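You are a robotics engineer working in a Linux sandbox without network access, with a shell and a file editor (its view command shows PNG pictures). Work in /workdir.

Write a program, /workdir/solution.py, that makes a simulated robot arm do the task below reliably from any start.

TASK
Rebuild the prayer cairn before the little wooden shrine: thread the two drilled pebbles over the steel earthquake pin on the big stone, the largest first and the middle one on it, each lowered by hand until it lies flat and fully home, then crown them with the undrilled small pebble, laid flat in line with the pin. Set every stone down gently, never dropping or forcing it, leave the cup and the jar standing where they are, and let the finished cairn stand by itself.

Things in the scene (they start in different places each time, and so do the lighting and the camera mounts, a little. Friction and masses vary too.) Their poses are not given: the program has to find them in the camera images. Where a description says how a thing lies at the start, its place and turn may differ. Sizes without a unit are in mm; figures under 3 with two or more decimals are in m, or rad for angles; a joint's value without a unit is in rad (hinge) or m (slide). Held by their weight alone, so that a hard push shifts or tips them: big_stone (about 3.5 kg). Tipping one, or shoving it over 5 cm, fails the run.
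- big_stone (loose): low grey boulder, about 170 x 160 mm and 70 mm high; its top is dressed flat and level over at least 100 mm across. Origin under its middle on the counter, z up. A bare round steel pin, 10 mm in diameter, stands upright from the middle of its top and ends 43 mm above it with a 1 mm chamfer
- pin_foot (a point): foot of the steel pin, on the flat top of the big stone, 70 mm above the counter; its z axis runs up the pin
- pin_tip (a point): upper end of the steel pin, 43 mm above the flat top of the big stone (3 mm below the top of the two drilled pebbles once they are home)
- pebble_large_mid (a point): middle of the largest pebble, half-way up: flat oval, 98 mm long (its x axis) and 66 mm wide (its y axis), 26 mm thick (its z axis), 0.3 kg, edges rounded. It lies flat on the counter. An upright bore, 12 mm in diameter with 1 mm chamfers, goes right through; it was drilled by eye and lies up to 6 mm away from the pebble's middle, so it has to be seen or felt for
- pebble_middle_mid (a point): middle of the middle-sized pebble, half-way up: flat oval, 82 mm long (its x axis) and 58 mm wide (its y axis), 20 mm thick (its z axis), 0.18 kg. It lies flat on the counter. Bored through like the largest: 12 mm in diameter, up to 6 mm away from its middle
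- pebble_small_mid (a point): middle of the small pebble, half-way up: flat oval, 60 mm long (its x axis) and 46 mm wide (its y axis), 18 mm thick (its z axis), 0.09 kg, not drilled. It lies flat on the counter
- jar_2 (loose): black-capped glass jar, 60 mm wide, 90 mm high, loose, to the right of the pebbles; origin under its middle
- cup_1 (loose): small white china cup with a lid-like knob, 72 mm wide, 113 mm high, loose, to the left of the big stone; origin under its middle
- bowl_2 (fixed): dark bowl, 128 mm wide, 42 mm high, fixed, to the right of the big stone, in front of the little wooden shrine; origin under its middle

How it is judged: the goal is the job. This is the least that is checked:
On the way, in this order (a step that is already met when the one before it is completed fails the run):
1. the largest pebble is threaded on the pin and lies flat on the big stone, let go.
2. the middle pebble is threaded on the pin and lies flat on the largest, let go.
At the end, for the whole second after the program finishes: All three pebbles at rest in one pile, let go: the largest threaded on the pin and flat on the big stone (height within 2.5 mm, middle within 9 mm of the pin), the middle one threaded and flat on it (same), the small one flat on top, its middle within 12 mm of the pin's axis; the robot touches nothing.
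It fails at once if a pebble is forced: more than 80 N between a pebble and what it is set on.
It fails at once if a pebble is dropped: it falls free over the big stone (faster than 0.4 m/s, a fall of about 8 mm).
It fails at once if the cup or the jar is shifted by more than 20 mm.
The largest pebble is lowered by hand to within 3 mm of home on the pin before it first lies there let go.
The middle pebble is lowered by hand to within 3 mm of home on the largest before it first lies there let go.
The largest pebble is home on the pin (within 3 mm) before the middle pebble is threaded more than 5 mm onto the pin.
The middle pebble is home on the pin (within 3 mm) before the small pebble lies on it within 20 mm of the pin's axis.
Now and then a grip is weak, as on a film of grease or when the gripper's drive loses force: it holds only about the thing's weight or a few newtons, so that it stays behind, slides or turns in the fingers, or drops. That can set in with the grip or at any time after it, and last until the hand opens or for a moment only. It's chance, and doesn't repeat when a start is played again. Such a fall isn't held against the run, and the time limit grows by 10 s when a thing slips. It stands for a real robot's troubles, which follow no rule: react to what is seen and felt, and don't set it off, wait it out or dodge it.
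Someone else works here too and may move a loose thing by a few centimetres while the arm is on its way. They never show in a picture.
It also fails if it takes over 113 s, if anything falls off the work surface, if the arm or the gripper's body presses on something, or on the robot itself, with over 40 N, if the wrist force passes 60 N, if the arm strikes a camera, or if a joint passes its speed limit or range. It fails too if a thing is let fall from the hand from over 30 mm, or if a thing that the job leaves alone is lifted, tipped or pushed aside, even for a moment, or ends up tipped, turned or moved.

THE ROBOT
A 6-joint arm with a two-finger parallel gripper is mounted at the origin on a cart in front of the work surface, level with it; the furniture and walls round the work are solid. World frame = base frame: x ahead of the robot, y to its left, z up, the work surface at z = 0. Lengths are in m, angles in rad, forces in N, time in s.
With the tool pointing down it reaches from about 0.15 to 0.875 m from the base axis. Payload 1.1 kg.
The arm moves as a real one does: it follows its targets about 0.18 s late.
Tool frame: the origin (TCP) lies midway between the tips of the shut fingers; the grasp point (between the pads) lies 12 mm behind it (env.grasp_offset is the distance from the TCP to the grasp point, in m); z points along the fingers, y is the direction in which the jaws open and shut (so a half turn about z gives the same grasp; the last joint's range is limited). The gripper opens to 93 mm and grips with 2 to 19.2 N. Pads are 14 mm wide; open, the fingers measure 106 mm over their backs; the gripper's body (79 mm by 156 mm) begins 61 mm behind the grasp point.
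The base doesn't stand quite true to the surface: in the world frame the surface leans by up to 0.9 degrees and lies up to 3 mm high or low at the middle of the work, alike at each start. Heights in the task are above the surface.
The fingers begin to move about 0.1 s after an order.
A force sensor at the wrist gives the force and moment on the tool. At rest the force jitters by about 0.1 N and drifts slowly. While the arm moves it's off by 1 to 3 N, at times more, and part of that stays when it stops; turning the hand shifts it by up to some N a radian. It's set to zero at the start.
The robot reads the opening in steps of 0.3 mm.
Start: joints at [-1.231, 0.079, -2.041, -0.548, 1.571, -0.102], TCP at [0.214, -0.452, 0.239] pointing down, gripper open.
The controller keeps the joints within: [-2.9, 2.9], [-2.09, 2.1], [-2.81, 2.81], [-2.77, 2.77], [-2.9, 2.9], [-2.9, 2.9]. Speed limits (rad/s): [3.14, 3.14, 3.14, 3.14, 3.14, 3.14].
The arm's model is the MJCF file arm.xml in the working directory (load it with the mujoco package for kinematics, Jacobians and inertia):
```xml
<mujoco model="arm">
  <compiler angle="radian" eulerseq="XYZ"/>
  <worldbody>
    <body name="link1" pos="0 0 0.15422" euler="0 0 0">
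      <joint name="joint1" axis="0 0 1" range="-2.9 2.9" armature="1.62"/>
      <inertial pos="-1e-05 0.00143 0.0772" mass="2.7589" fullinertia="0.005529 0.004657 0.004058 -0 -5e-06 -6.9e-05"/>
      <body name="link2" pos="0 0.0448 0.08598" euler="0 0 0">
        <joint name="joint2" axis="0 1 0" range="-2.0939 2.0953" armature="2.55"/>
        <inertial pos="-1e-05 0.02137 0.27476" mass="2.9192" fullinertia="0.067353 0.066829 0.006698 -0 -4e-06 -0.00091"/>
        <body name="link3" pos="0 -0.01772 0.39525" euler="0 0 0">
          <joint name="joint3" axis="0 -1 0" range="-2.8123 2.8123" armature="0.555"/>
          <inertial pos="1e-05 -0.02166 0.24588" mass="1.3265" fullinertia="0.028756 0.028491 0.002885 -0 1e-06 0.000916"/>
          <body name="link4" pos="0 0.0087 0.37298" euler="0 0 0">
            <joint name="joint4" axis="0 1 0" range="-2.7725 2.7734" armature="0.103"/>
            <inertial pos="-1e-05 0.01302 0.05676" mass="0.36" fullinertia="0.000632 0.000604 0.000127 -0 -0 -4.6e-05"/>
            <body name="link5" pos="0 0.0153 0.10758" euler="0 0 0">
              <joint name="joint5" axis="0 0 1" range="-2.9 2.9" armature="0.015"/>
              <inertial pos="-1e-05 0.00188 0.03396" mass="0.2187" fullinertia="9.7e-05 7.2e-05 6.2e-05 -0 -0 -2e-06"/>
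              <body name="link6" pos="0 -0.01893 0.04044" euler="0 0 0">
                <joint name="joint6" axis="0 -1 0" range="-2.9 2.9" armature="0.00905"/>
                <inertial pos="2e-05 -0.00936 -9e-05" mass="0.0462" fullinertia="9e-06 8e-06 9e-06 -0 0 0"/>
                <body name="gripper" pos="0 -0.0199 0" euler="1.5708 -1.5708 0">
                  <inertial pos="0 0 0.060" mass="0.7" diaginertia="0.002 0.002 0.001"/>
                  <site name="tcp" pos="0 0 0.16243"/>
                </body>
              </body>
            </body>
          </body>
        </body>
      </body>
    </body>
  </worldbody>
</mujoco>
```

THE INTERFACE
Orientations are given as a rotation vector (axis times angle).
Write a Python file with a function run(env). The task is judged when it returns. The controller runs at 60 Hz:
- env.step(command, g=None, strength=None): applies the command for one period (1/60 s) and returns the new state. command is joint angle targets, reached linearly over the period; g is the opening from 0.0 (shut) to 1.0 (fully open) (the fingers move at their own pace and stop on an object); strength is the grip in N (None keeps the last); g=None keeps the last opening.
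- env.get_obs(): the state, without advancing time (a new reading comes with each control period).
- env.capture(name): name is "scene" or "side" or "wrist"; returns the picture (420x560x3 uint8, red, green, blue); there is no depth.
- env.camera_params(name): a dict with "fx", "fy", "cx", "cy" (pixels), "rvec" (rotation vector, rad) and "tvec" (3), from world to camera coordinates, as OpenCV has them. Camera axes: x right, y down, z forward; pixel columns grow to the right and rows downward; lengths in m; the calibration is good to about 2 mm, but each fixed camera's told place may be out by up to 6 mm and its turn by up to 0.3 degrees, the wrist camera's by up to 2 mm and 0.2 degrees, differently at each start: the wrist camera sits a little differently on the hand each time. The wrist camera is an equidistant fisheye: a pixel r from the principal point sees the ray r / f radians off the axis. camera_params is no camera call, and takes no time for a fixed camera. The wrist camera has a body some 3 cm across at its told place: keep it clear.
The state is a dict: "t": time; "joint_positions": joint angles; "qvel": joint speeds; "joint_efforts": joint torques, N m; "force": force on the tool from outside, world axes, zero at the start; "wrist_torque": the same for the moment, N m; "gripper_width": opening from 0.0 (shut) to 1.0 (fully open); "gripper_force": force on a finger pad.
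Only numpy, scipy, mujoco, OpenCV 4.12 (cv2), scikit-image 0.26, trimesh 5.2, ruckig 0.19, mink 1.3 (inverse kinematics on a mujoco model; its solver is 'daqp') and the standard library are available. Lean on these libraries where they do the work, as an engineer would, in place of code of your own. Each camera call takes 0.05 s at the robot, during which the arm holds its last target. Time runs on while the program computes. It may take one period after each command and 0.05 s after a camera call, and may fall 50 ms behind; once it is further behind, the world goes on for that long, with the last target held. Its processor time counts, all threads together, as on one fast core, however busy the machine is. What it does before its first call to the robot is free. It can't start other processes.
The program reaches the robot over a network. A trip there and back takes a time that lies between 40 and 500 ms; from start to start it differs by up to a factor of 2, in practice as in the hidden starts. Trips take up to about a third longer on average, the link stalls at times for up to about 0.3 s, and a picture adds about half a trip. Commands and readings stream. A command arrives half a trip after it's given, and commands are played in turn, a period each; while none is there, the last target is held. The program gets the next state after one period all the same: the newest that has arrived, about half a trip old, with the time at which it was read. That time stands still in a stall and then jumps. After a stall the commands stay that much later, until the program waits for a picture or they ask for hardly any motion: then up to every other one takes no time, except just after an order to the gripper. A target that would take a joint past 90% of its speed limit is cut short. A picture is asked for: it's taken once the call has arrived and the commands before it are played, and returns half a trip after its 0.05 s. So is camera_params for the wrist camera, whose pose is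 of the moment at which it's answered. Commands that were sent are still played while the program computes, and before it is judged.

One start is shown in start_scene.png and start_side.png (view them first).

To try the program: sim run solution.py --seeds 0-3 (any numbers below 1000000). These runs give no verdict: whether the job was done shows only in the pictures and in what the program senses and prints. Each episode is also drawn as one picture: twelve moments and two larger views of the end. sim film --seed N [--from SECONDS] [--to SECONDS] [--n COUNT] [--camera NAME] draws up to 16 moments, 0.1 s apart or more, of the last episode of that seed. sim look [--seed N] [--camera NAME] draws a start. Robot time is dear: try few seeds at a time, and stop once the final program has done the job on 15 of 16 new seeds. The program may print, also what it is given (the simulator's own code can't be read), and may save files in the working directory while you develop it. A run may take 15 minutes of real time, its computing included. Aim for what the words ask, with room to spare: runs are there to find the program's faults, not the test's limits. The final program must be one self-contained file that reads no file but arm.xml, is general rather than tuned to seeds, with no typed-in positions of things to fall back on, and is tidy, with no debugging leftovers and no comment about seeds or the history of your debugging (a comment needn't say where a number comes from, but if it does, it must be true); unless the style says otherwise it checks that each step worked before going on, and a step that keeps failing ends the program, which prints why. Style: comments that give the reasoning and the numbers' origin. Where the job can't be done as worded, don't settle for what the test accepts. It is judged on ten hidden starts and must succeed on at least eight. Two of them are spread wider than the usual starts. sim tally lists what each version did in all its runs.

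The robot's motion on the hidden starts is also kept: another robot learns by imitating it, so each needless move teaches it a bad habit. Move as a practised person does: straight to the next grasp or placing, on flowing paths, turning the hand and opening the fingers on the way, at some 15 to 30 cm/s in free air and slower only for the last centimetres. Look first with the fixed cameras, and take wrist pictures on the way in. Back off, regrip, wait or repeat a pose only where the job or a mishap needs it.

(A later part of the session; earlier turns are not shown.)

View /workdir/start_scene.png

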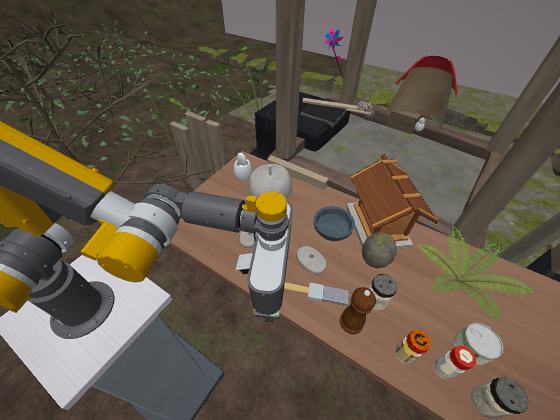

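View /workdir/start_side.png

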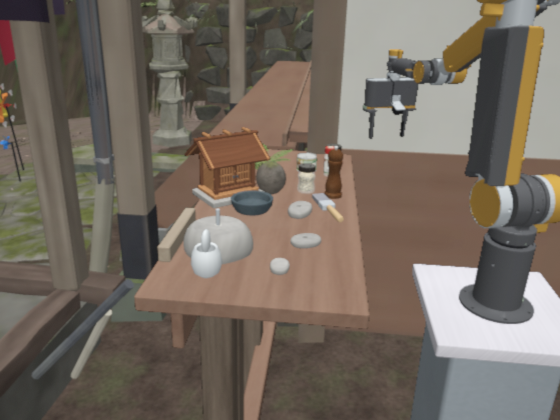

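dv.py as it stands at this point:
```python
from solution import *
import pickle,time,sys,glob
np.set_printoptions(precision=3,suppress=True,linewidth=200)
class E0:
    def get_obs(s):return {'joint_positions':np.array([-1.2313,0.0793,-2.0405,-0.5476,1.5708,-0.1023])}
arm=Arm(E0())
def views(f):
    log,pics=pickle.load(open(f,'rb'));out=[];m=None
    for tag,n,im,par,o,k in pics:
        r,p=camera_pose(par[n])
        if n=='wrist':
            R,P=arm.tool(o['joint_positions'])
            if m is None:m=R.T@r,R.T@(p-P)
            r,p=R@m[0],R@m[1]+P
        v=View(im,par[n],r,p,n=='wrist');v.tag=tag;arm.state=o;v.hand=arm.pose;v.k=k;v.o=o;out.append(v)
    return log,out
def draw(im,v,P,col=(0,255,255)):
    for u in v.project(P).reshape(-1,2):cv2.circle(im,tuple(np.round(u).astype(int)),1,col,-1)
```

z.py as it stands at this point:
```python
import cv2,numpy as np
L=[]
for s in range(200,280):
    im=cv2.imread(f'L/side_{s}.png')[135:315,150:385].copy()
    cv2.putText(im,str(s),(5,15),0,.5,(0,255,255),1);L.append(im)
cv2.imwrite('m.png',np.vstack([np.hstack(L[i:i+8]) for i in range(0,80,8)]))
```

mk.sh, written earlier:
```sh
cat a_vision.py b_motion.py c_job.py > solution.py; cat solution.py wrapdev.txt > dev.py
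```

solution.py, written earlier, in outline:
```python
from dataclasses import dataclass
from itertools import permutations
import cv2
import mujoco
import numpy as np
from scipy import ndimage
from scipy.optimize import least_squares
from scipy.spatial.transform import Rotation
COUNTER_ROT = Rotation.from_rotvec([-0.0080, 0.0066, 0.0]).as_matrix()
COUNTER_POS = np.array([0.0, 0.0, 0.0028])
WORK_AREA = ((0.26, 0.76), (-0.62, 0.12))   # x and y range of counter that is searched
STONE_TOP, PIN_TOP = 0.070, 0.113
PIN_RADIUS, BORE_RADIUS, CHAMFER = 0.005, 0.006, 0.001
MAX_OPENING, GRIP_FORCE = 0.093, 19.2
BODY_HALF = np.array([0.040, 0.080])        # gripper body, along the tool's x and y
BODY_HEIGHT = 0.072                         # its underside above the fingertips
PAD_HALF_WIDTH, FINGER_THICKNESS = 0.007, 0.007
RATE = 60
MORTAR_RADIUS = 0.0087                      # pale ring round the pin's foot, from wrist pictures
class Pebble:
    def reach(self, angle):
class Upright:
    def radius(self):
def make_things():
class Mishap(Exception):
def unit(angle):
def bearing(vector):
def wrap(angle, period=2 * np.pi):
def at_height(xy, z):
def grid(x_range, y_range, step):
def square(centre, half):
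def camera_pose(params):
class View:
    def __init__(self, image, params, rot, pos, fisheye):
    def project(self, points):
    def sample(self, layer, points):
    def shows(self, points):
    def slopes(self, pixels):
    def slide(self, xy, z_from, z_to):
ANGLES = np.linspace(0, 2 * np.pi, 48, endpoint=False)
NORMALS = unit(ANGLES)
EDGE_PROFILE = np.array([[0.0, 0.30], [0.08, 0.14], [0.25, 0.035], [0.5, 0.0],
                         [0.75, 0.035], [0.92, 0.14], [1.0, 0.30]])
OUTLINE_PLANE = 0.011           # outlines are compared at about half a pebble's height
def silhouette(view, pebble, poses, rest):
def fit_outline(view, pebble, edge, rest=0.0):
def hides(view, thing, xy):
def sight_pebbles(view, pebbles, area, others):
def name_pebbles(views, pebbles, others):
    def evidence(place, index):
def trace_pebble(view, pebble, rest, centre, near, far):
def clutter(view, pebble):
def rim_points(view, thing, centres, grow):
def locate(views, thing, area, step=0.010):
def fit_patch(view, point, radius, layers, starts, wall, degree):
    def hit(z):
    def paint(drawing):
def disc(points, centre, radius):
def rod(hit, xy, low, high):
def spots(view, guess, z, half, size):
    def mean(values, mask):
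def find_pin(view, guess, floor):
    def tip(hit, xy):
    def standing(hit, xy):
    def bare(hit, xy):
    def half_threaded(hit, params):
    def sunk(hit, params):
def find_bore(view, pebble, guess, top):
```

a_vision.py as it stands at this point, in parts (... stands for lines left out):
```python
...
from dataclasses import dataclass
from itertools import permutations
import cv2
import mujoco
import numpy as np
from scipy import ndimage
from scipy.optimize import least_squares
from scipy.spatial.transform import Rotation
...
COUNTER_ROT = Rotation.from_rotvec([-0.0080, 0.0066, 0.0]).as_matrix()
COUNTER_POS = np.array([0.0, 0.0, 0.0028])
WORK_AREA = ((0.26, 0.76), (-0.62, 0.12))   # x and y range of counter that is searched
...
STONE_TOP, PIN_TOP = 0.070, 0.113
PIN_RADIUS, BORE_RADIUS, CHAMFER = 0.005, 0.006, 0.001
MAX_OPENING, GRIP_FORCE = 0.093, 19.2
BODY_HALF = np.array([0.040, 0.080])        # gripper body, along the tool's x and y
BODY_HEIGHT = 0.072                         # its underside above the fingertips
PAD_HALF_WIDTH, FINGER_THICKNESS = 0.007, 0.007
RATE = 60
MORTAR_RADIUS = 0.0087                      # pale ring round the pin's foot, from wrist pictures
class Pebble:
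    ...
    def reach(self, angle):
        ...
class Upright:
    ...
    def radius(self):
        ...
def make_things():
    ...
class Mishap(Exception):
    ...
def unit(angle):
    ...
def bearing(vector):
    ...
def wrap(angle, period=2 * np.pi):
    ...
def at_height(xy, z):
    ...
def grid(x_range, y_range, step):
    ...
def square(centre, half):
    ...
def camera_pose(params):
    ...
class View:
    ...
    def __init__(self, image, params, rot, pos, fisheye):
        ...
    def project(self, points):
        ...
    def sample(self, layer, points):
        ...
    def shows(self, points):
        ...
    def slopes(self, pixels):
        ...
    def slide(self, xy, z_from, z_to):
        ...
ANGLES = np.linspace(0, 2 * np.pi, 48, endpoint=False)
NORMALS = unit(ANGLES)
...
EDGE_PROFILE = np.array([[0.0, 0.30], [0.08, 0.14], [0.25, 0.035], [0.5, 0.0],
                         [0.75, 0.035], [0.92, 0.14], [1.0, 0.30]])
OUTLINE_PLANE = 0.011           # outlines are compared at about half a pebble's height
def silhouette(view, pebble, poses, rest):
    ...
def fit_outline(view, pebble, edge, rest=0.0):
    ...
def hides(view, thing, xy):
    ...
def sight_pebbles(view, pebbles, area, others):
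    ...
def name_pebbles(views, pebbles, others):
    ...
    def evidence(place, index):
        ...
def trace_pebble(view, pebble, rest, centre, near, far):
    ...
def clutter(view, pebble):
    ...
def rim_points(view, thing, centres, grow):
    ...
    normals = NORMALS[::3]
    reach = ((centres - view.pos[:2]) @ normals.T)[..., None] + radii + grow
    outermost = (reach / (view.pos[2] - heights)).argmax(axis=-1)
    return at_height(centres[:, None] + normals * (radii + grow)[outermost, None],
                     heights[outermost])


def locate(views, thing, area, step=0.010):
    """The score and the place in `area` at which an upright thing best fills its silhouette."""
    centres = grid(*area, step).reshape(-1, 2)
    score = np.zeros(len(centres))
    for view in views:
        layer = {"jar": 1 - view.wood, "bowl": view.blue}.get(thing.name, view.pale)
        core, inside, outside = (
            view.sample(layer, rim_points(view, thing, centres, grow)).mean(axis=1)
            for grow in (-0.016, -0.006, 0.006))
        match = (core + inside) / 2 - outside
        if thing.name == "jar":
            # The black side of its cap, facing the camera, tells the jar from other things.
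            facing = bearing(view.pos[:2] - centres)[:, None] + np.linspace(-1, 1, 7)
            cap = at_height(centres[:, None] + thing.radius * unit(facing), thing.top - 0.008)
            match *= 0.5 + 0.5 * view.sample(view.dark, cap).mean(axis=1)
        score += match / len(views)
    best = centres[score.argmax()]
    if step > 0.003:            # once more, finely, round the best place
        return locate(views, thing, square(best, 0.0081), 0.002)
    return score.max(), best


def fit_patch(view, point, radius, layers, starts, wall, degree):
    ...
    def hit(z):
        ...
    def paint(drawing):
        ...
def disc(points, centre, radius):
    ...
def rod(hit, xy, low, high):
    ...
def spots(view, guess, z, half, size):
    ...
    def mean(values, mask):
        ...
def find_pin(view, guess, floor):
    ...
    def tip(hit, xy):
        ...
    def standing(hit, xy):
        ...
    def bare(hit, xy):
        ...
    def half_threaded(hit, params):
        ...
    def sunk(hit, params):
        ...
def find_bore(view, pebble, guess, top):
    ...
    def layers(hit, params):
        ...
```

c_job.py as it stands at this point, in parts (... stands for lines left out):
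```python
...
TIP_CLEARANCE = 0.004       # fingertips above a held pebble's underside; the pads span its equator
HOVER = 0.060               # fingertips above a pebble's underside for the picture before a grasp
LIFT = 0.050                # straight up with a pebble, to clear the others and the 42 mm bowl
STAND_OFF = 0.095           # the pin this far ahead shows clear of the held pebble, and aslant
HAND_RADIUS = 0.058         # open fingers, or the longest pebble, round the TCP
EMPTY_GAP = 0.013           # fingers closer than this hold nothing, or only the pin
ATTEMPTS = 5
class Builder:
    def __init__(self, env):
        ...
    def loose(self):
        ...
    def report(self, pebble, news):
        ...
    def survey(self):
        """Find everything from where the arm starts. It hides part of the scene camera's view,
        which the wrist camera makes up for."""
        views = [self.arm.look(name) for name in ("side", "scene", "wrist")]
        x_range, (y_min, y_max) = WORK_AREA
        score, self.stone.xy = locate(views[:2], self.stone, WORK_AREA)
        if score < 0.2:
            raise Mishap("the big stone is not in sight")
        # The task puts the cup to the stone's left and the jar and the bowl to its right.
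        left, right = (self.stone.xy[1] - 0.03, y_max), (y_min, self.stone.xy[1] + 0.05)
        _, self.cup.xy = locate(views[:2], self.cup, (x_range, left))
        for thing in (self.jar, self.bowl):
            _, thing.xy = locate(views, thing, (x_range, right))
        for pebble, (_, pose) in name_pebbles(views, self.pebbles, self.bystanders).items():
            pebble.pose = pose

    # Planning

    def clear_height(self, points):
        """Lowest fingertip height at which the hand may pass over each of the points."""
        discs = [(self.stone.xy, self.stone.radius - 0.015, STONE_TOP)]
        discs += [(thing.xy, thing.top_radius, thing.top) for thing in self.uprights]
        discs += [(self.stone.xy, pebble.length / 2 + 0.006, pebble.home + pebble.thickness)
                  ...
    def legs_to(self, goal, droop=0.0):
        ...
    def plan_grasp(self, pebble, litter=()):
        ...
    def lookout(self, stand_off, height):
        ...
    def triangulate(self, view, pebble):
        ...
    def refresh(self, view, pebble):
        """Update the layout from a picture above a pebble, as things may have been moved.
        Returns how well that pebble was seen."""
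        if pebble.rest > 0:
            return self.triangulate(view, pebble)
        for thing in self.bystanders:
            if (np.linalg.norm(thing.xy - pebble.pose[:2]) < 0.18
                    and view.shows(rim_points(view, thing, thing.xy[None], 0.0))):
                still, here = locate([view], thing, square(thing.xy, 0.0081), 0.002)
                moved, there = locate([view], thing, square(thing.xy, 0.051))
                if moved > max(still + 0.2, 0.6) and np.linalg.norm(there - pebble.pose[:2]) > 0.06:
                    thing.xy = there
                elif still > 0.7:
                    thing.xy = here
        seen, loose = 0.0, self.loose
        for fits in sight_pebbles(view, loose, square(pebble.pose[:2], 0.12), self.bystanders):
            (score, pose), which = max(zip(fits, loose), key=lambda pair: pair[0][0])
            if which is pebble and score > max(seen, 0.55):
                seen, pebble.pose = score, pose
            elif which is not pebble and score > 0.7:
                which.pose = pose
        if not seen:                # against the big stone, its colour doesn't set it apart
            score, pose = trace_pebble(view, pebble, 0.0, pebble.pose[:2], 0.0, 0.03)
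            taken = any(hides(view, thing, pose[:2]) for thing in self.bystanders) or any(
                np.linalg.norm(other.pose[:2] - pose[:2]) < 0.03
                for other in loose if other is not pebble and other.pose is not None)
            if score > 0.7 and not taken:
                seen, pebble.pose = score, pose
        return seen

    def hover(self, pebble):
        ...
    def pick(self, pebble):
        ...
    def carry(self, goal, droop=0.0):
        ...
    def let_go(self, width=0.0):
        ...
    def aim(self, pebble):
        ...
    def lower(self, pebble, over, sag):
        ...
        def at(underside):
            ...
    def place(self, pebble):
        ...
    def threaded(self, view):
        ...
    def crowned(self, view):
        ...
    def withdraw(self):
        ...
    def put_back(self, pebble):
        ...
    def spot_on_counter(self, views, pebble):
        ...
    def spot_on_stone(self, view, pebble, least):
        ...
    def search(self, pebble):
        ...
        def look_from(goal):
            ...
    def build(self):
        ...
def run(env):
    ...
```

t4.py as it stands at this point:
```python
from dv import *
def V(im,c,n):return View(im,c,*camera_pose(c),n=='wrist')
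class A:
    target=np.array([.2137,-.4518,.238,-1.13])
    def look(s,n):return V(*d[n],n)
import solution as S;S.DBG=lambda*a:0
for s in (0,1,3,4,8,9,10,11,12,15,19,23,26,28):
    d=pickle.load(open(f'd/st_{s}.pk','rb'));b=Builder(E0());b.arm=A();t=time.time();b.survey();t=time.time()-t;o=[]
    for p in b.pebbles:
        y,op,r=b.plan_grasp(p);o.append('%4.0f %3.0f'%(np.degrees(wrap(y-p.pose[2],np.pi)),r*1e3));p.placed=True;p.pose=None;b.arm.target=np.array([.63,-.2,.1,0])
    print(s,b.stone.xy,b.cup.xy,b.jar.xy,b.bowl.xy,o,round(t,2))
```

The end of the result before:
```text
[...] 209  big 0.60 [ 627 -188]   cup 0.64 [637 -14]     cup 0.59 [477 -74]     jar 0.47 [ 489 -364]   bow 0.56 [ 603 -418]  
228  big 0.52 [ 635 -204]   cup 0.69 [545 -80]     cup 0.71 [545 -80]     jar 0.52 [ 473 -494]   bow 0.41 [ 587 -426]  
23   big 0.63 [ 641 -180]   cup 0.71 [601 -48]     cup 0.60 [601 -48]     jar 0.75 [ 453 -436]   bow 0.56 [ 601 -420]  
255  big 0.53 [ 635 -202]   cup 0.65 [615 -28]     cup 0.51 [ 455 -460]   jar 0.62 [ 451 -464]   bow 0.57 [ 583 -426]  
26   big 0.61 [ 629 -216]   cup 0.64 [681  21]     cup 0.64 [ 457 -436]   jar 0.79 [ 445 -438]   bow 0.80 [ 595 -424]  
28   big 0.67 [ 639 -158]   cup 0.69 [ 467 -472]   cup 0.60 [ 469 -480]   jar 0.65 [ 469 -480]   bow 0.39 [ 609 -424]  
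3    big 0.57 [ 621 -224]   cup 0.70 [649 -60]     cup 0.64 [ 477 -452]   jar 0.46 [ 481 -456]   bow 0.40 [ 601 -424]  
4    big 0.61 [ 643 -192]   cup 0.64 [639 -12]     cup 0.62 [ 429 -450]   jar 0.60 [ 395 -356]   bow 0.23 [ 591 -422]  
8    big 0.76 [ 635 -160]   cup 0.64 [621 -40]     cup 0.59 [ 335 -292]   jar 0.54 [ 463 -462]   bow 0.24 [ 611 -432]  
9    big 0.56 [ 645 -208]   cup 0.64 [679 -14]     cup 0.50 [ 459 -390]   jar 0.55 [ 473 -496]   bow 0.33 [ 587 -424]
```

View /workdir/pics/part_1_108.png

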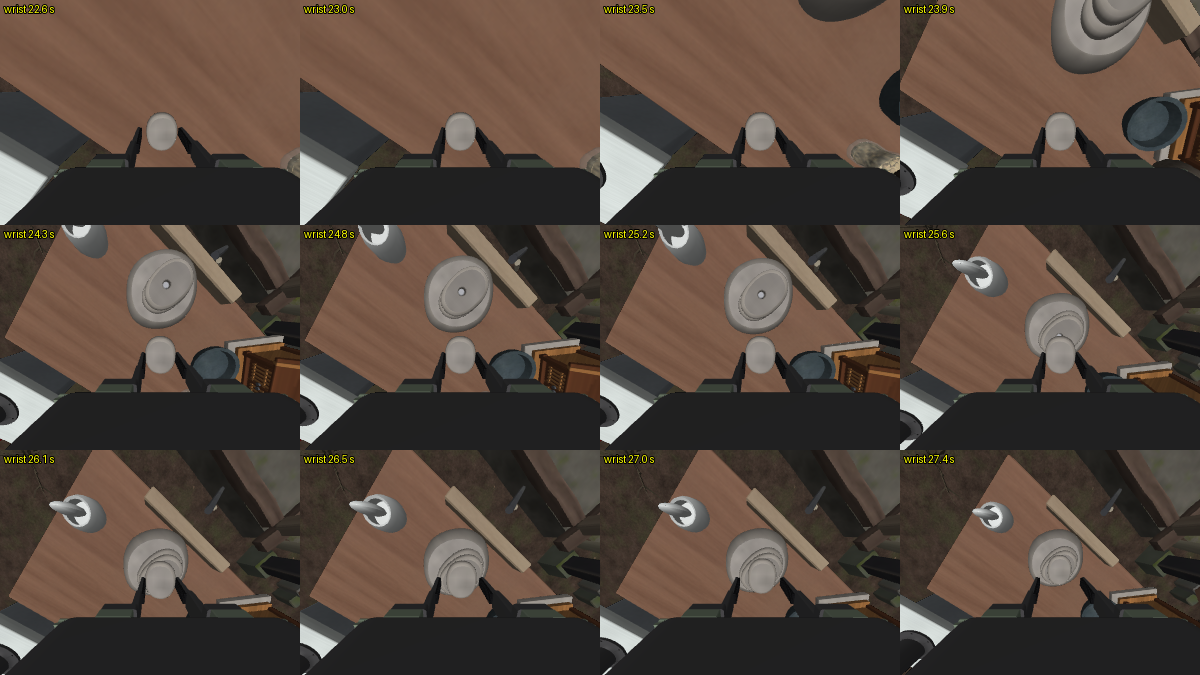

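```bash
cd /workdir; cat > z.py <<'E'
from dv import *
def V(im,c,n):return View(im,c,*camera_pose(c),n=='wrist')
L=[]
for f in sorted(glob.glob('d/st_*.pk')):
    d=pickle.load(open(f,'rb'));vs=[V(*d[n],n) for n in('side','scene')];peb,stone,cup,jar,bowl=make_things()
    s,xy=locate(vs,stone,WORK_AREA);row=[]
    for v,(x0,y0) in zip(vs,((150,140),(170,130))):
        ref=np.median(v.sample(v.grey,at_height(xy+.03*NORMALS[None],.07)))
        row.append((np.clip((v.grey/ref-.8)/.6,0,1)*255*(1-v.wood))[y0:y0+175,x0:x0+220].astype('u1'))
    L.append(np.hstack(row));cv2.putText(L[-1],f[5:-3],(5,15),0,.5,255)
cv2.imwrite('m.png',np.vstack([np.hstack(L[i:i+4]) for i in range(0,20,4)]))
E
python z.py
```

View /workdir/m.png

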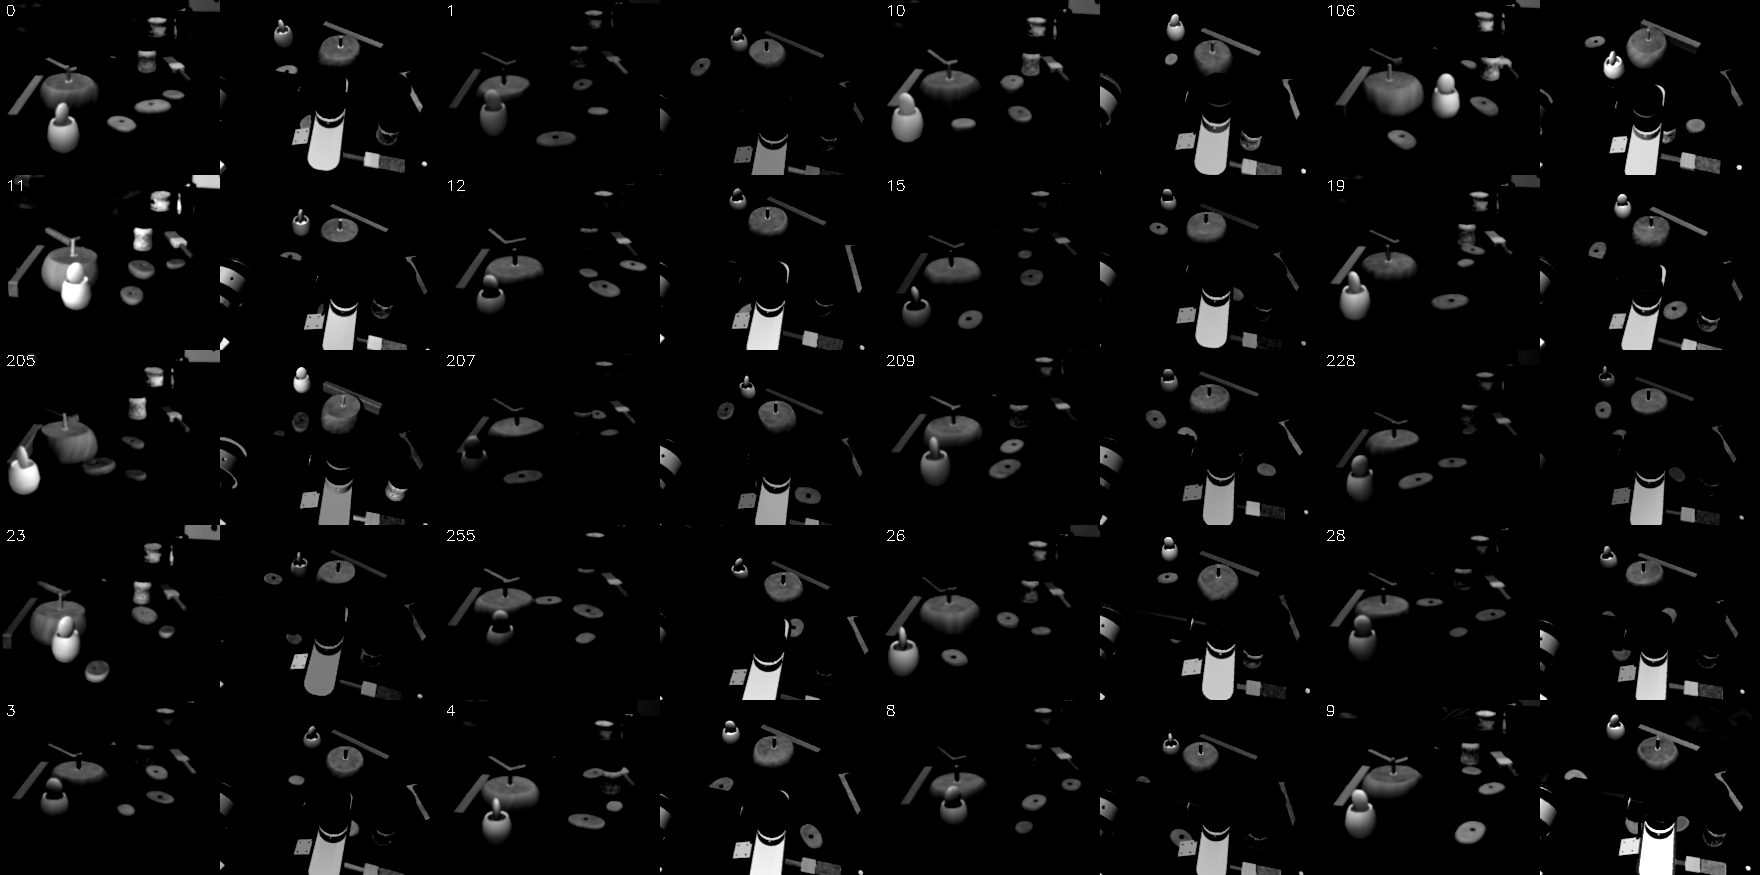

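```bash
cd /workdir; python - <<'E'
s=open('a_vision.py').read()
def rep(a,b):
    global s
    assert a in s,a
    s=s.replace(a,b)
rep('''def locate(views, thing, area, step=0.010):
    """The score and the place in `area` at which an upright thing best fills its silhouette."""
    centres = grid(*area, step).reshape(-1, 2)
''','''def locate(views, thing, area, taken=(), step=0.010):
    """The score and the place in `area` at which an upright thing best fills its silhouette.
    `taken` lists the middles and radii of things that it cannot overlap."""
    centres = grid(*area, step).reshape(-1, 2)
    for xy, radius in taken:
        centres = centres[np.linalg.norm(centres - xy, axis=1) > radius + 0.5 * thing.radius]
''')
rep('''        score += match / len(views)
''','''        elif thing.name == "cup":
            # Its tall knob tells the cup from a pebble.
            axis = np.repeat(centres[:, None], 4, axis=1)
            knob = at_height(axis, np.linspace(0.07, thing.top - 0.015, 4))
            match *= 0.4 + 0.6 * view.sample(view.pale, knob).mean(axis=1)
        score += match / len(views)
''')
rep("square(best, 0.0081), 0.002)","square(best, 0.0081), step=0.002)")
open('a_vision.py','w').write(s)
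s=open('c_job.py').read()
a=s.index("        x_range, (y_min, y_max) = WORK_AREA");b=s.index("    # Planning")
s=s[:a]+'''        score, self.stone.xy = locate(views[:2], self.stone, WORK_AREA)
        if score < 0.2:
            raise Mishap("the big stone is not in sight")
        # The easily told things come first, and rule out their places for the others.
        taken = [(self.stone.xy, self.stone.radius)]
        for thing in (self.jar, self.bowl):
            _, thing.xy = locate(views, thing, WORK_AREA, taken)
            taken.append((thing.xy, thing.radius))
        for pebble, (score, pose) in name_pebbles(views, self.pebbles, [self.jar]).items():
            if score > 0.6:     # one that is hidden or doubtful is sought when its turn comes
                pebble.pose = pose
                taken.append((pose[:2], pebble.width / 2))
        _, self.cup.xy = locate(views[:2], self.cup, WORK_AREA, taken)

'''+s[b:]
rep("square(thing.xy, 0.0081), 0.002)","square(thing.xy, 0.0081), step=0.002)")
rep('''                moved, there = locate([view], thing, square(thing.xy, 0.051))
                if moved > max(still + 0.2, 0.6) and np.linalg.norm(there - pebble.pose[:2]) > 0.06:
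''','''                moved, there = locate([view], thing, square(thing.xy, 0.051),
                                      [(pebble.pose[:2], pebble.length / 2)])
                if moved > max(still + 0.2, 0.6):
''')
open('c_job.py','w').write(s)
E
sh mk.sh; cat > t4.py <<'E'
from dv import *
import os
def V(im,c,n):return View(im,c,*camera_pose(c),n=='wrist')
class A:
    target=np.array([.2137,-.4518,.238,-1.13])
    def look(s,n):return V(*d[n],n)
D=[(f[5:-3],pickle.load(open(f,'rb'))) for f in sorted(glob.glob('d/st_*.pk'))]
for f in sorted(glob.glob('d/r_*.pk')):
    D.append((f[4:-3],{p[1]:(p[2],p[3][p[1]]) for p in pickle.load(open(f,'rb'))[1][:3]}))
seen=set()
for s,d in D:
    k=tuple(np.round(d['side'][1]['tvec'],4))
    if k in seen:continue
    seen.add(k)
    b=Builder(E0());b.arm=A();t=time.time();b.survey();t=time.time()-t;o=[];vs=[b.arm.look(n) for n in('side','scene','wrist')]
    tk=[(x.xy,x.radius) for x in(b.stone,b.jar,b.bowl)]+[(p.pose[:2],p.width/2) for p in b.pebbles if p.pose is not None]
    m='cup %.2f/%.2f'%(locate(vs[:2],b.cup,WORK_AREA,tk)[0],locate(vs[:2],b.cup,WORK_AREA,tk+[(b.cup.xy,.05)])[0])
    m+=' jar %.2f/%.2f'%(locate(vs,b.jar,WORK_AREA,tk[:1])[0],locate(vs,b.jar,WORK_AREA,tk[:1]+[(b.jar.xy,.05)])[0])
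    m+=' bowl %.2f/%.2f'%(locate(vs,b.bowl,WORK_AREA,tk[:2])[0],locate(vs,b.bowl,WORK_AREA,tk[:3])[0])
    for p in b.pebbles:
        if p.pose is None:o.append(None);continue
        y,op,r=b.plan_grasp(p);o.append('%4.0f %3.0f'%(np.degrees(wrap(y-p.pose[2],np.pi)),r*1e3));p.placed=True;p.pose=None;b.arm.target=np.array([.63,-.2,.1,0])
    print(s.ljust(4),*[(x.xy*1e3).astype(int) for x in(b.cup,b.jar,b.bowl)],m,o,round(t,2))
E
OMP_NUM_THREADS=1 python t4.py
```

```text
0    [607   5] [ 457 -484] [ 601 -422] cup 0.65/0.38 jar 0.63/0.30 bowl 0.44/0.08 ['   0  50', '   0  38', '   0 109'] 0.77
1    [639 -36] [ 475 -468] [ 599 -430] cup 0.58/0.37 jar 0.66/0.26 bowl 0.45/0.07 ['   0  69', '   0  93', '   0 146'] 0.55
10   [691   7] [ 443 -444] [ 603 -426] cup 0.59/0.31 jar 0.71/0.29 bowl 0.31/0.07 ['   0  60', '   0  69', '   0  23'] 0.66
106  [ 503 -132] [ 403 -388] [ 605 -432] cup 0.78/0.33 jar 0.66/0.37 bowl 0.61/0.07 ['  40   6', '   0  50', '   0  25'] 1.08
11   [591 -56] [ 471 -448] [ 595 -426] cup 0.66/0.34 jar 0.51/0.28 bowl 0.41/0.08 ['   0  27', '   0  22', '  -0  56'] 0.64
12   [657 -10] [ 473 -462] [ 593 -422] cup 0.67/0.41 jar 0.68/0.28 bowl 0.65/0.07 ['   0  63', '   0  69', '   0  62'] 0.64
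15   [681  29] [ 459 -472] [ 585 -428] cup 0.60/0.37 jar 0.59/0.29 bowl 0.35/0.03 ['   0  62', ' -90  40', '  -0  10'] 0.88
19   [675  11] [ 463 -482] [ 597 -422] cup 0.58/0.50 jar 0.62/0.28 bowl 0.69/0.09 ['   0  49', ' -20  12', '   0  81'] 0.61
205  [697  -4] [ 485 -498] [ 591 -422] cup 0.68/0.46 jar 0.55/0.31 bowl 0.73/0.08 ['   0   5', '   0  46', '   0 124'] 0.66
207  [703 -26] [ 479 -334] [ 601 -432] cup 0.68/0.36 jar 0.53/0.31 bowl 0.62/0.07 ['   0  27', '  -5  11', ' -85  10'] 0.62
209  [637 -14] [ 489 -364] [ 603 -418] cup 0.64/0.36 jar 0.47/0.28 bowl 0.56/0.10 ['   0  44', '   0   7', '   0   9'] 0.53
228  [669  -2] [ 473 -494] [ 587 -426] cup 0.63/0.45 jar 0.52/0.32 bowl 0.41/0.07 ['   0  21', '   0  43', '   0  14'] 0.89
23   [601 -48] [ 453 -436] [ 601 -420] cup 0.71/0.47 jar 0.75/0.28 bowl 0.56/0.07 ['   0  51', '  20  12', '   0 130'] 0.59
255  [615 -28] [ 451 -464] [ 583 -426] cup 0.65/0.34 jar 0.62/0.25 bowl 0.57/0.06 ['   0  78', '   0   7', '   0  87'] 0.64
26   [681  21] [ 445 -438] [ 595 -424] cup 0.64/0.42 jar 0.79/0.29 bowl 0.80/0.13 ['   0   6', ' -90  42', '   0 117'] 0.51
28   [651   5] [ 469 -480] [ 609 -424] cup 0.68/0.38 jar 0.65/0.28 bowl 0.39/0.11 ['  -0  89', '   0   8', '  -0  58'] 0.55
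3    [649 -60] [ 481 -456] [ 601 -424] cup 0.70/0.35 jar 0.46/0.25 bowl 0.40/0.06 ['   0  47', '   0  42', '   0  56'] 0.62
4    [639 -12] [ 395 -356] [ 591 -422] cup 0.64/0.29 jar 0.60/0.32 bowl 0.23/0.04 ['   0  46', '  20  10', '  -0  49'] 0.72
8    [621 -40] [ 463 -462] [ 611 -432] cup 0.64/0.35 jar 0.54/0.27 bowl 0.24/0.05 ['   0  61', '   0 113', '   0  59'] 0.59
9    [679 -14] [ 473 -496] [ 587 -424] cup 0.64/0.30 jar 0.55/0.30 bowl 0.33/0.04 ['   0 131', '   0  57', '  90  14'] 0.54
04b6 [677 -20] [ 467 -460] [ 597 -414] cup 0.67/0.38 jar 0.69/0.25 bowl 0.57/0.10 ['   0  92', '   0  22', '   0  46'] 0.72
1198 [651 -34] [ 481 -492] [ 593 -428] cup 0.75/0.36 jar 0.70/0.34 bowl 0.60/0.09 ['   0  43', '  -0  68', '   0 116'] 0.63
201f [683  -8] [ 475 -492] [ 599 -424] cup 0.58/0.34 jar 0.52/0.28 bowl 0.57/0.07 ['   0  76', '   0  16', '   0  13'] 0.65
3b53 [625 -30] [ 463 -494] [ 589 -432] cup 0.74/0.38 jar 0.65/0.29 bowl 0.58/0.06 ['   0  24', '   0  50', '   0 161'] 0.74
3cb4 [635 -28] [ 467 -520] [ 591 -428] cup 0.60/0.39 jar 0.69/0.32 bowl 0.56/0.09 ['   0  76', ' -10  14', '   0  27'] 0.54
3f2c [609 -28] [ 457 -454] [ 589 -424] cup 0.65/0.41 jar 0.64/0.26 bowl 0.41/0.05 ['   0  92', '  -0  73', '   0  27'] 0.86
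3f41 [671 -12] [ 437 -458] [ 607 -422] cup 0.62/0.42 jar 0.75/0.31 bowl 0.40/0.09 ['   0  40', '   0  91', '   0  59'] 0.73
6144 [627 -42] [ 463 -492] [ 595 -428] cup 0.65/0.51 jar 0.82/0.29 bowl 0.74/0.12 ['   0  52', '  -0  35', '   0 147'] 0.49
7fe3 [671   0] [ 463 -486] [ 593 -424] cup 0.68/0.31 jar 0.64/0.28 bowl 0.27/0.05 ['   0  53', '   0  56', '   0 133'] 0.72
8e24 [651 -44] [ 465 -458] [ 595 -422] cup 0.61/0.33 jar 0.68/0.26 bowl 0.53/0.06 ['   0  77', '   0  90', '   0  30'] 0.76
```

```bash
cd /workdir; awk 'length>100{print FILENAME": "FNR": "length}' solution.py; sim run solution.py --seeds 205,207,209,228 | grep -v "drawn\|printed"
```

```text
seed 205: ran (33.28 s, 0.41 s of it while the program computed)
  peaks (forces smoothed over 0.04 s; joint_speed as a share of its limit): {'wrist_N': 12.04, 'joint_speed': 0.52}; upsets: ['pebble_large was moved 21 mm at 3.5 s']
    13.3 s, large pebble: set down -0.0 mm from the expected height
    22.3 s, middle pebble: set down -0.1 mm from the expected height
    30.6 s, small pebble: set down -0.1 mm from the expected height
    The cairn stands.
seed 207: ran (32.86 s, 0.41 s of it while the program computed)
  peaks (forces smoothed over 0.04 s; joint_speed as a share of its limit): {'wrist_N': 15.24, 'joint_speed': 0.46}; upsets: ['pebble_large was moved 16 mm at 3.2 s']
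    11.8 s, large pebble: set down +4.3 mm from the expected height
    21.6 s, middle pebble: set down -0.1 mm from the expected height
    30.2 s, small pebble: set down -0.1 mm from the expected height
    The cairn stands.
seed 209: ran (30.54 s, 0.47 s of it while the program computed)
  peaks (forces smoothed over 0.04 s; joint_speed as a share of its limit): {'wrist_N': 10.47, 'joint_speed': 0.5}
    10.6 s, large pebble: set down -0.0 mm from the expected height
    19.2 s, middle pebble: set down -0.1 mm from the expected height
    27.9 s, small pebble: set down -0.2 mm from the expected height
    The cairn stands.
seed 228: ran (42.49 s, 0.69 s of it while the program computed)
  peaks (forces smoothed over 0.04 s; joint_speed as a share of its limit): {'wrist_N': 10.23, 'joint_speed': 0.56}
    11.8 s, large pebble: set down -0.0 mm from the expected height
    19.4 s, middle pebble: it caught on the pin
    31.2 s, middle pebble: set down -0.1 mm from the expected height
    39.7 s, small pebble: set down -0.1 mm from the expected height
    The cairn stands.
4 run
```

```bash
cd /workdir; sim film --seed 228 --from 15 --to 20.5 --n 12 --camera wrist; cat a_vision.py b_motion.py c_job.py wrapdev.txt > dev.py; sim run dev.py --seeds 228 | grep -v drawn
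```

```text
picture: /workdir/pics/part_2_228.png
seed 228: ran (42.52 s, 0.67 s of it while the program computed)
  peaks (forces smoothed over 0.04 s; joint_speed as a share of its limit): {'wrist_N': 15.94, 'joint_speed': 0.56}
  printed:
    11.7 s, large pebble: set down -0.0 mm from the expected height
    19.4 s, middle pebble: it caught on the pin
    31.2 s, middle pebble: set down -0.1 mm from the expected height
    39.7 s, small pebble: set down -0.1 mm from the expected height
    The cairn stands.
    saved d/r_441a.pk
1 run
```

```bash
cd /workdir; cat > z.py <<'E'
from dv import *
import solution as S
fp=S.fit_patch
def spy(*a):
    o=fp(*a);print('     ',(o[0]*1e3).round(1),round(o[1],2),o[2].round(2));return o
S.fit_patch=spy
log,vs=views('d/r_441a.pk');peb=make_things()[0];L=[];g=np.array([.635,-.204])
for v in vs[3:]:
    print(v.tag,v.hand,v.o['gripper_width']*93)
    if v.hand[2]>.125 and v.o['gripper_force']>5:
        gap=v.o['gripper_width']*93;p=peb[0 if gap>64 else 1 if gap>55 else 2]
        print(find_pin(v,g,p.home));
        if p.drilled:b=find_bore(v,p,v.hand[:2],v.hand[2]-.0044+p.thickness);print('bore',to_hand(v.hand,b)*1e3)
        L.append(v.rgb[...,::-1].astype('u1'))
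    elif 12<v.o['t']<30:
        b=find_bore(v,peb[1],v.hand[:2],.02);print('bore',to_hand(v.hand,b)*1e3);L.append(v.rgb[...,::-1].astype('u1'))
cv2.imwrite('m.png',np.vstack([np.hstack(L[:3]),np.hstack(L[3:6])]))
E
python z.py; python tr.py d/r_441a.pk 18.5 20 5;python tr.py d/r_441a.pk 28.8 31 8
```

View /workdir/m.png

```text
wrist 4.7 [ 0.557 -0.067  0.06  -2.435] 88.07934922680413
wrist 7.8 [ 0.634 -0.109  0.134 -1.553] 65.23282860824742
      [ 642.7 -203.3] 0.97 [ 0.22 -0.37 -0.07  0.07]
(np.float64(0.9675388729589327), array([ 0.643, -0.203]))
      [ 632.8 -112.2  155.2] 0.99 [-0.13 -0.44 -0.2 ]
bore [ 3.264 -1.166]
wrist 14.2 [ 0.493 -0.177  0.061  0.183] 79.96282216494846
      [ 488.3 -181.7   15.7] 0.99 [-0.14 -0.41 -0.26]
bore [-5.264 -3.373]
wrist 17.5 [ 0.549 -0.22   0.133  0.183] 57.11630154639175
      [ 642.4 -200.1  641.7 -201.6] 0.96 [-0.44  0.19 -0.35 -0.07  0.1 ]
(np.float64(0.9644369636567632), array([ 0.642, -0.2  ]))
      [ 552.2 -221.1  149.1] 0.99 [-0.12 -0.42 -0.27]
bore [ 3.533 -1.434]
wrist 24.2 [ 0.485 -0.18   0.06   0.183] 79.96282216494846
      [ 489.  -179.8   17.1] 0.99 [-0.14 -0.4  -0.26]
bore [ 4.029 -0.896]
wrist 28.1 [ 0.548 -0.217  0.133  0.183] 57.11630154639175
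      [ 642.4 -200.2  641.7 -201.6] 0.97 [-0.45  0.19 -0.35 -0.07  0.1 ]
(np.float64(0.9666298236169591), array([ 0.642, -0.2  ]))
      [ 550.8 -217.9  149.2] 0.99 [-0.12 -0.42 -0.28]
bore [ 2.174 -1.458]
wrist 33.4 [ 0.467 -0.402  0.111  1.205] 67.93833762886598
wrist 37.3 [ 0.608 -0.289  0.137  1.204] 44.49059278350516
      [ 640.2 -199.8  641.9 -199.5] 0.95 [-0.5  -0.04  0.16]
(np.float64(0.9540970068605752), array([ 0.64, -0.2 ]))
wrist 41.0 [ 0.642 -0.198  0.168  1.204] 62.527319587628874
18.56 [ 639.2 -198.1  118.6] [ 625.1 -202.3  129.1] g 0 57.1 19.2 [ 0.7  0.6 -1.5] [ 0.03 -0.06 -0.01]
18.64 [ 639.2 -198.1  117.1] [ 633.  -200.1  126.8] g 0 57.1 19.2 [ 0.6  0.2 -1. ] [ 0.03 -0.06 -0.  ]
18.68 [ 639.2 -198.1  115.6] [ 634.7 -199.5  125.7] g 0 57.1 19.2 [ 0.4  0.4 -1.4] [ 0.03 -0.04 -0.  ]
18.77 [ 639.1 -198.1  114.1] [ 637.1 -198.6  122.7] g 0 57.1 19.2 [ 0.3  0.4 -1.7] [ 0.03 -0.01  0.  ]
18.89 [ 639.1 -198.1  112.4] [ 638.3 -198.5  120.5] g 0 57.1 19.2 [-0.   0.2 -1.8] [ 0.02 -0.01  0.01]
18.97 [ 639.1 -198.2  109.9] [ 638.7 -198.4  119.2] g 0 57.1 19.2 [-0.1  0.4 -1.4] [0.03 0.   0.01]
19.06 [ 639.1 -198.2  107.3] [ 639.1 -198.4  117.8] g 0 57.1 19.2 [-0.1  0.2 -1.2] [ 0.03 -0.01  0.  ]
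19.14 [ 639.1 -198.2  105.3] [ 639.5 -198.5  116.6] g 0 57.1 19.2 [ 0.3  0.3 -1.5] [ 0.02 -0.   -0.  ]
19.18 [ 639.1 -198.2  103.7] [ 639.6 -198.5  116.1] g 0 57.1 19.2 [ 0.1  0.3 -1.3] [ 0.02  0.   -0.  ]
19.29 [ 639.  -198.2  102.2] [ 640.3 -198.7  114.9] g 0 57.1 19.2 [-4.9  2.   6.8] [ 0.34  1.   -0.03]
19.35 [ 639.1 -198.1  114.8] [ 640.7 -198.7  114.5] g 0 57.1 19.2 [-7.7  3.3 11.9] [ 0.58  1.55 -0.05]
19.48 [ 639.1 -198.1  114.8] [ 639.9 -198.5  110.4] g 0 57.1 19.2 [-1.5 -0.2  0. ] [-0.07  0.35 -0.01]
19.55 [ 639.1 -198.1  114.8] [ 639.2 -198.2  106.4] g 0 57.1 19.2 [-0.3 -0.4 -1.3] [-0.08  0.11 -0.  ]
19.62 [ 639.1 -198.1  114.8] [ 639.1 -198.2  104.2] g 0 57.1 19.2 [-1.1 -0.8 -1.2] [-0.14  0.18 -0.01]
19.73 [ 639.1 -198.1  114.8] [ 638.5 -197.7  104. ] g 0 57.1 19.2 [ 0.1  0.  -2.1] [ 0.    0.02 -0.  ]
19.81 [ 639.1 -198.1  116.5] [ 638.2 -197.5  107.9] g 0 57.1 19.2 [-0.1  0.5 -1.3] [-0.02 -0.01 -0.01]
19.84 [ 639.2 -198.   124.5] [ 638.5 -197.6  109.7] g 0 57.1 19.2 [ 0.1  0.2 -1. ] [ 0.02 -0.   -0.01]
19.97 [ 638.2 -197.8  140.2] [ 639.  -197.8  113.4] g 0 57.1 19.2 [ 0.3 -0.  -1.7] [ 0.01 -0.01 -0.01]
28.92 [ 640.2 -198.   122.3] [ 605.1 -206.2  131.1] g 0 57.1 19.2 [-1.  -0.6 -1. ] [ 0.02 -0.01 -0.01]
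29.05 [ 640.2 -198.   119.6] [ 626.8 -201.7  129. ] g 0 57.1 19.2 [ 0.7  0.1 -1.2] [ 0.03 -0.07  0.  ]
29.16 [ 640.2 -198.   117.2] [ 635.5 -199.5  125.8] g 0 57.1 19.2 [ 0.4  0.3 -0.9] [ 0.03 -0.05 -0.01]
29.27 [ 640.2 -198.   114.8] [ 638.2 -198.5  122.3] g 0 57.1 19.2 [ 0.3  0.4 -1.5] [ 0.02 -0.02 -0.01]
29.45 [ 640.2 -198.   112. ] [ 639.6 -198.4  119.3] g 0 57.1 19.2 [ 0.1  0.  -2. ] [ 0.03 -0.01 -0.01]
29.57 [ 640.1 -198.1  107.9] [ 640.2 -198.4  117.5] g 0 57.1 19.2 [-0.  -0.1 -1.4] [ 0.02 -0.01 -0.  ]
29.72 [ 640.1 -198.1  104.7] [ 640.8 -198.4  115.5] g 0 57.1 19.2 [-0.1  0.2 -0.8] [ 0.03  0.02 -0.01]
29.84 [ 640.1 -198.1  102.3] [ 640.5 -198.3  112.4] g 0 57.1 19.2 [-0.9  0.1 -1.3] [ 0.06  0.19 -0.01]
29.98 [ 640.1 -198.1  100.8] [ 640.3 -198.2  108.1] g 0 57.1 19.2 [ 0.1  0.1 -1.5] [ 0.01  0.03 -0.01]
30.11 [ 640.1 -198.1  100.3] [ 640.2 -198.2  104.9] g 0 57.1 19.2 [ 0.1  0.2 -1.4] [-0.    0.02 -0.  ]
30.24 [ 640.1 -198.1   99.9] [ 640.2 -198.1  102.5] g 0 57.1 19.2 [ 0.2  0.3 -1.1] [-0.    0.01 -0.01]
30.38 [ 640.1 -198.1   99.5] [ 640.1 -198.1  101.1] g 0 57.1 19.2 [ 0.1 -0.  -1.6] [ 0.01  0.02 -0.01]
30.52 [ 640.1 -198.2   99.1] [ 640.1 -198.1  100.4] g 0 57.1 19.2 [ 0.2 -0.1 -1.2] [-0.01  0.03 -0.02]
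30.65 [ 640.1 -198.2   98.7] [ 640.2 -198.2  100.3] g 0 57.1 19.2 [-1.2  0.   0.4] [ 0.02  0.26 -0.  ]
30.78 [ 640.1 -198.1  100.3] [ 640.3 -198.2  100.2] g 0 57.1 19.2 [-3.4  0.8  3.3] [ 0.14  0.67 -0.01]
30.92 [ 640.1 -198.1  100.3] [ 640.4 -198.3  100.2] g 75 57.1 19.2 [-6.   1.5  6.3] [ 0.31  1.12 -0.03]
```

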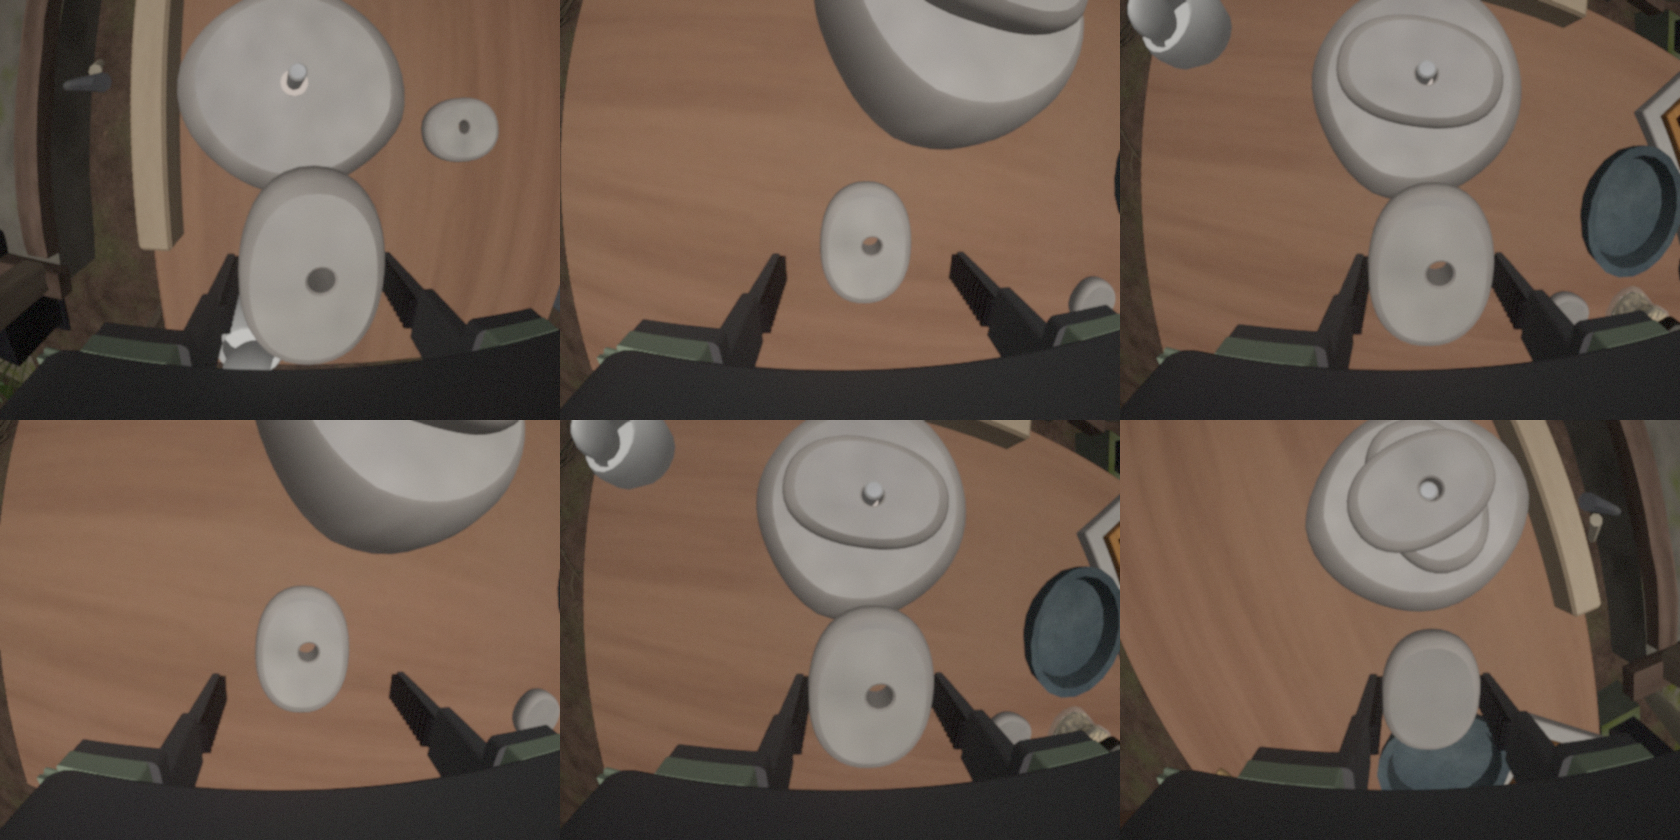

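```bash
cd /workdir; cat > z.py <<'E'
from dv import *
R=[]
for f in sorted(glob.glob('d/r_*.pk')):
    log,pics=pickle.load(open(f,'rb'))
    X=np.array([arm.tool(l[2]['joint_positions'])[1] for l in log]);C=np.array([arm.tool(l[0])[1] for l in log]);F=np.array([l[2]['force'] for l in log]);G=np.array([l[2]['gripper_width']*93 for l in log]);gf=np.array([l[2]['gripper_force'] for l in log])
    for i in range(60,len(log)-30):
        if X[i-1,2]>.1155>=X[i,2] and gf[i]>5 and G[i]>55 and X[i,0]>.6 and np.linalg.norm(C[i,:2]-C[i-25,:2])<.002:
            r=X[i,:2]/np.linalg.norm(X[i,:2]);t=np.array([-r[1],r[0]]);f0=F[i-25:i-12].mean(0);d=F[i+3:i+22]-f0
            R.append([G[i],(X[i]-C[i])[:2]@r*1e3,(X[i]-C[i])[:2]@t*1e3,d[:,:2].mean(0)@r,d[:,:2].mean(0)@t,d[:,2].max()])
R=np.array(R);print(R.round(1));print(np.median(R,0),R.std(0))
E
python z.py
```

```text
[[65.2  0.1 -0.2 -0.1  0.   0.6]
 [57.1  0.8 -0.1 -0.1  0.1  0.2]
 [65.2  0.8 -0.  -0.2  1.7  9.6]
 [65.2  0.8  0.1 -0.2  0.1  0.7]
 [57.1  0.5 -0.3 -0.   0.2  0.9]
 [65.2  0.8 -0.1 -0.1 -0.2  0.6]
 [57.1  0.8  0.1  0.1  0.   0.7]
 [65.2  0.8  0.  -0.5  0.4  3.8]
 [58.   0.5  0.2  0.   0.1  0.3]
 [65.2  0.7 -0.2 -0.5  0.4  0.9]
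 [57.1  0.8 -0.2  0.1  0.1  0.3]
 [65.2  0.8 -0.   0.4 -0.1  0.8]
 [61.9  0.1 -0.3 -0.   0.1  0.6]
 [65.2  0.8  0.  -0.2 -0.   0.5]
 [57.1  0.6 -0.2  0.3  0.3  0.5]
 [65.2  0.7  0.1 -0.2 -0.2  0.6]
 [57.1  0.5 -0.1  0.2  0.   0.9]
 [57.1  0.7 -0.1 -0.1 -0.3 -0. ]
 [57.1  0.7 -0.1 -0.2  0.   0.4]
 [65.2  1.  -0.2  2.9 -0.3  0.6]
 [57.1  0.6 -0.3  0.2 -0.1  0.3]
 [71.8  0.7  0.1  0.3  0.   0.6]
 [65.2  0.8  0.1  0.1  0.4  0.7]
 [57.1  0.7 -0.1  0.3  0.   0.4]
 [65.2  0.6 -0.1  0.6  1.8  3.6]
 [69.7  0.5  0.2  1.3 -0.   0.8]
 [57.1  0.7 -0.   0.3  0.   0.8]
 [65.2  0.6  0.1 -0.1 -0.1  0.6]
 [57.1  1.1 -0.2 -4.3  0.1 15.8]
 [57.1  0.7 -0.2 -0.8 -0.1  4. ]
 [65.2  0.7 -0.2 -1.3 -0.1  2.7]
 [58.   0.8 -0.2 -0.1 -0.2  0.9]
 [65.2  0.7 -0.   0.2  0.1  0.4]
 [65.2  0.7  0.1 -0.9  0.2  1.6]
 [57.1  0.7  0.   0.1 -0.1  0.8]
 [67.3  0.6  0.  -0.  -0.2  0.1]
 [65.2  0.8 -0.2  0.2  0.2  3.9]
 [57.1  0.5 -0.  -0.2 -0.1  0.5]
 [65.2  0.8  0.  -0.3  0.2  0.9]
 [57.1  0.7  0.  -0.5  0.2  1. ]
 [65.2  0.7 -0.1 -0.6  0.3  1.6]
 [57.1  0.3 -0.3 -0.4  0.1  0.4]
 [65.2  0.1 -0.1 -1.5  0.8  1.4]]
[65.233  0.719 -0.069 -0.057  0.04   0.693] [4.397 0.206 0.131 0.92  0.418 2.733]
```

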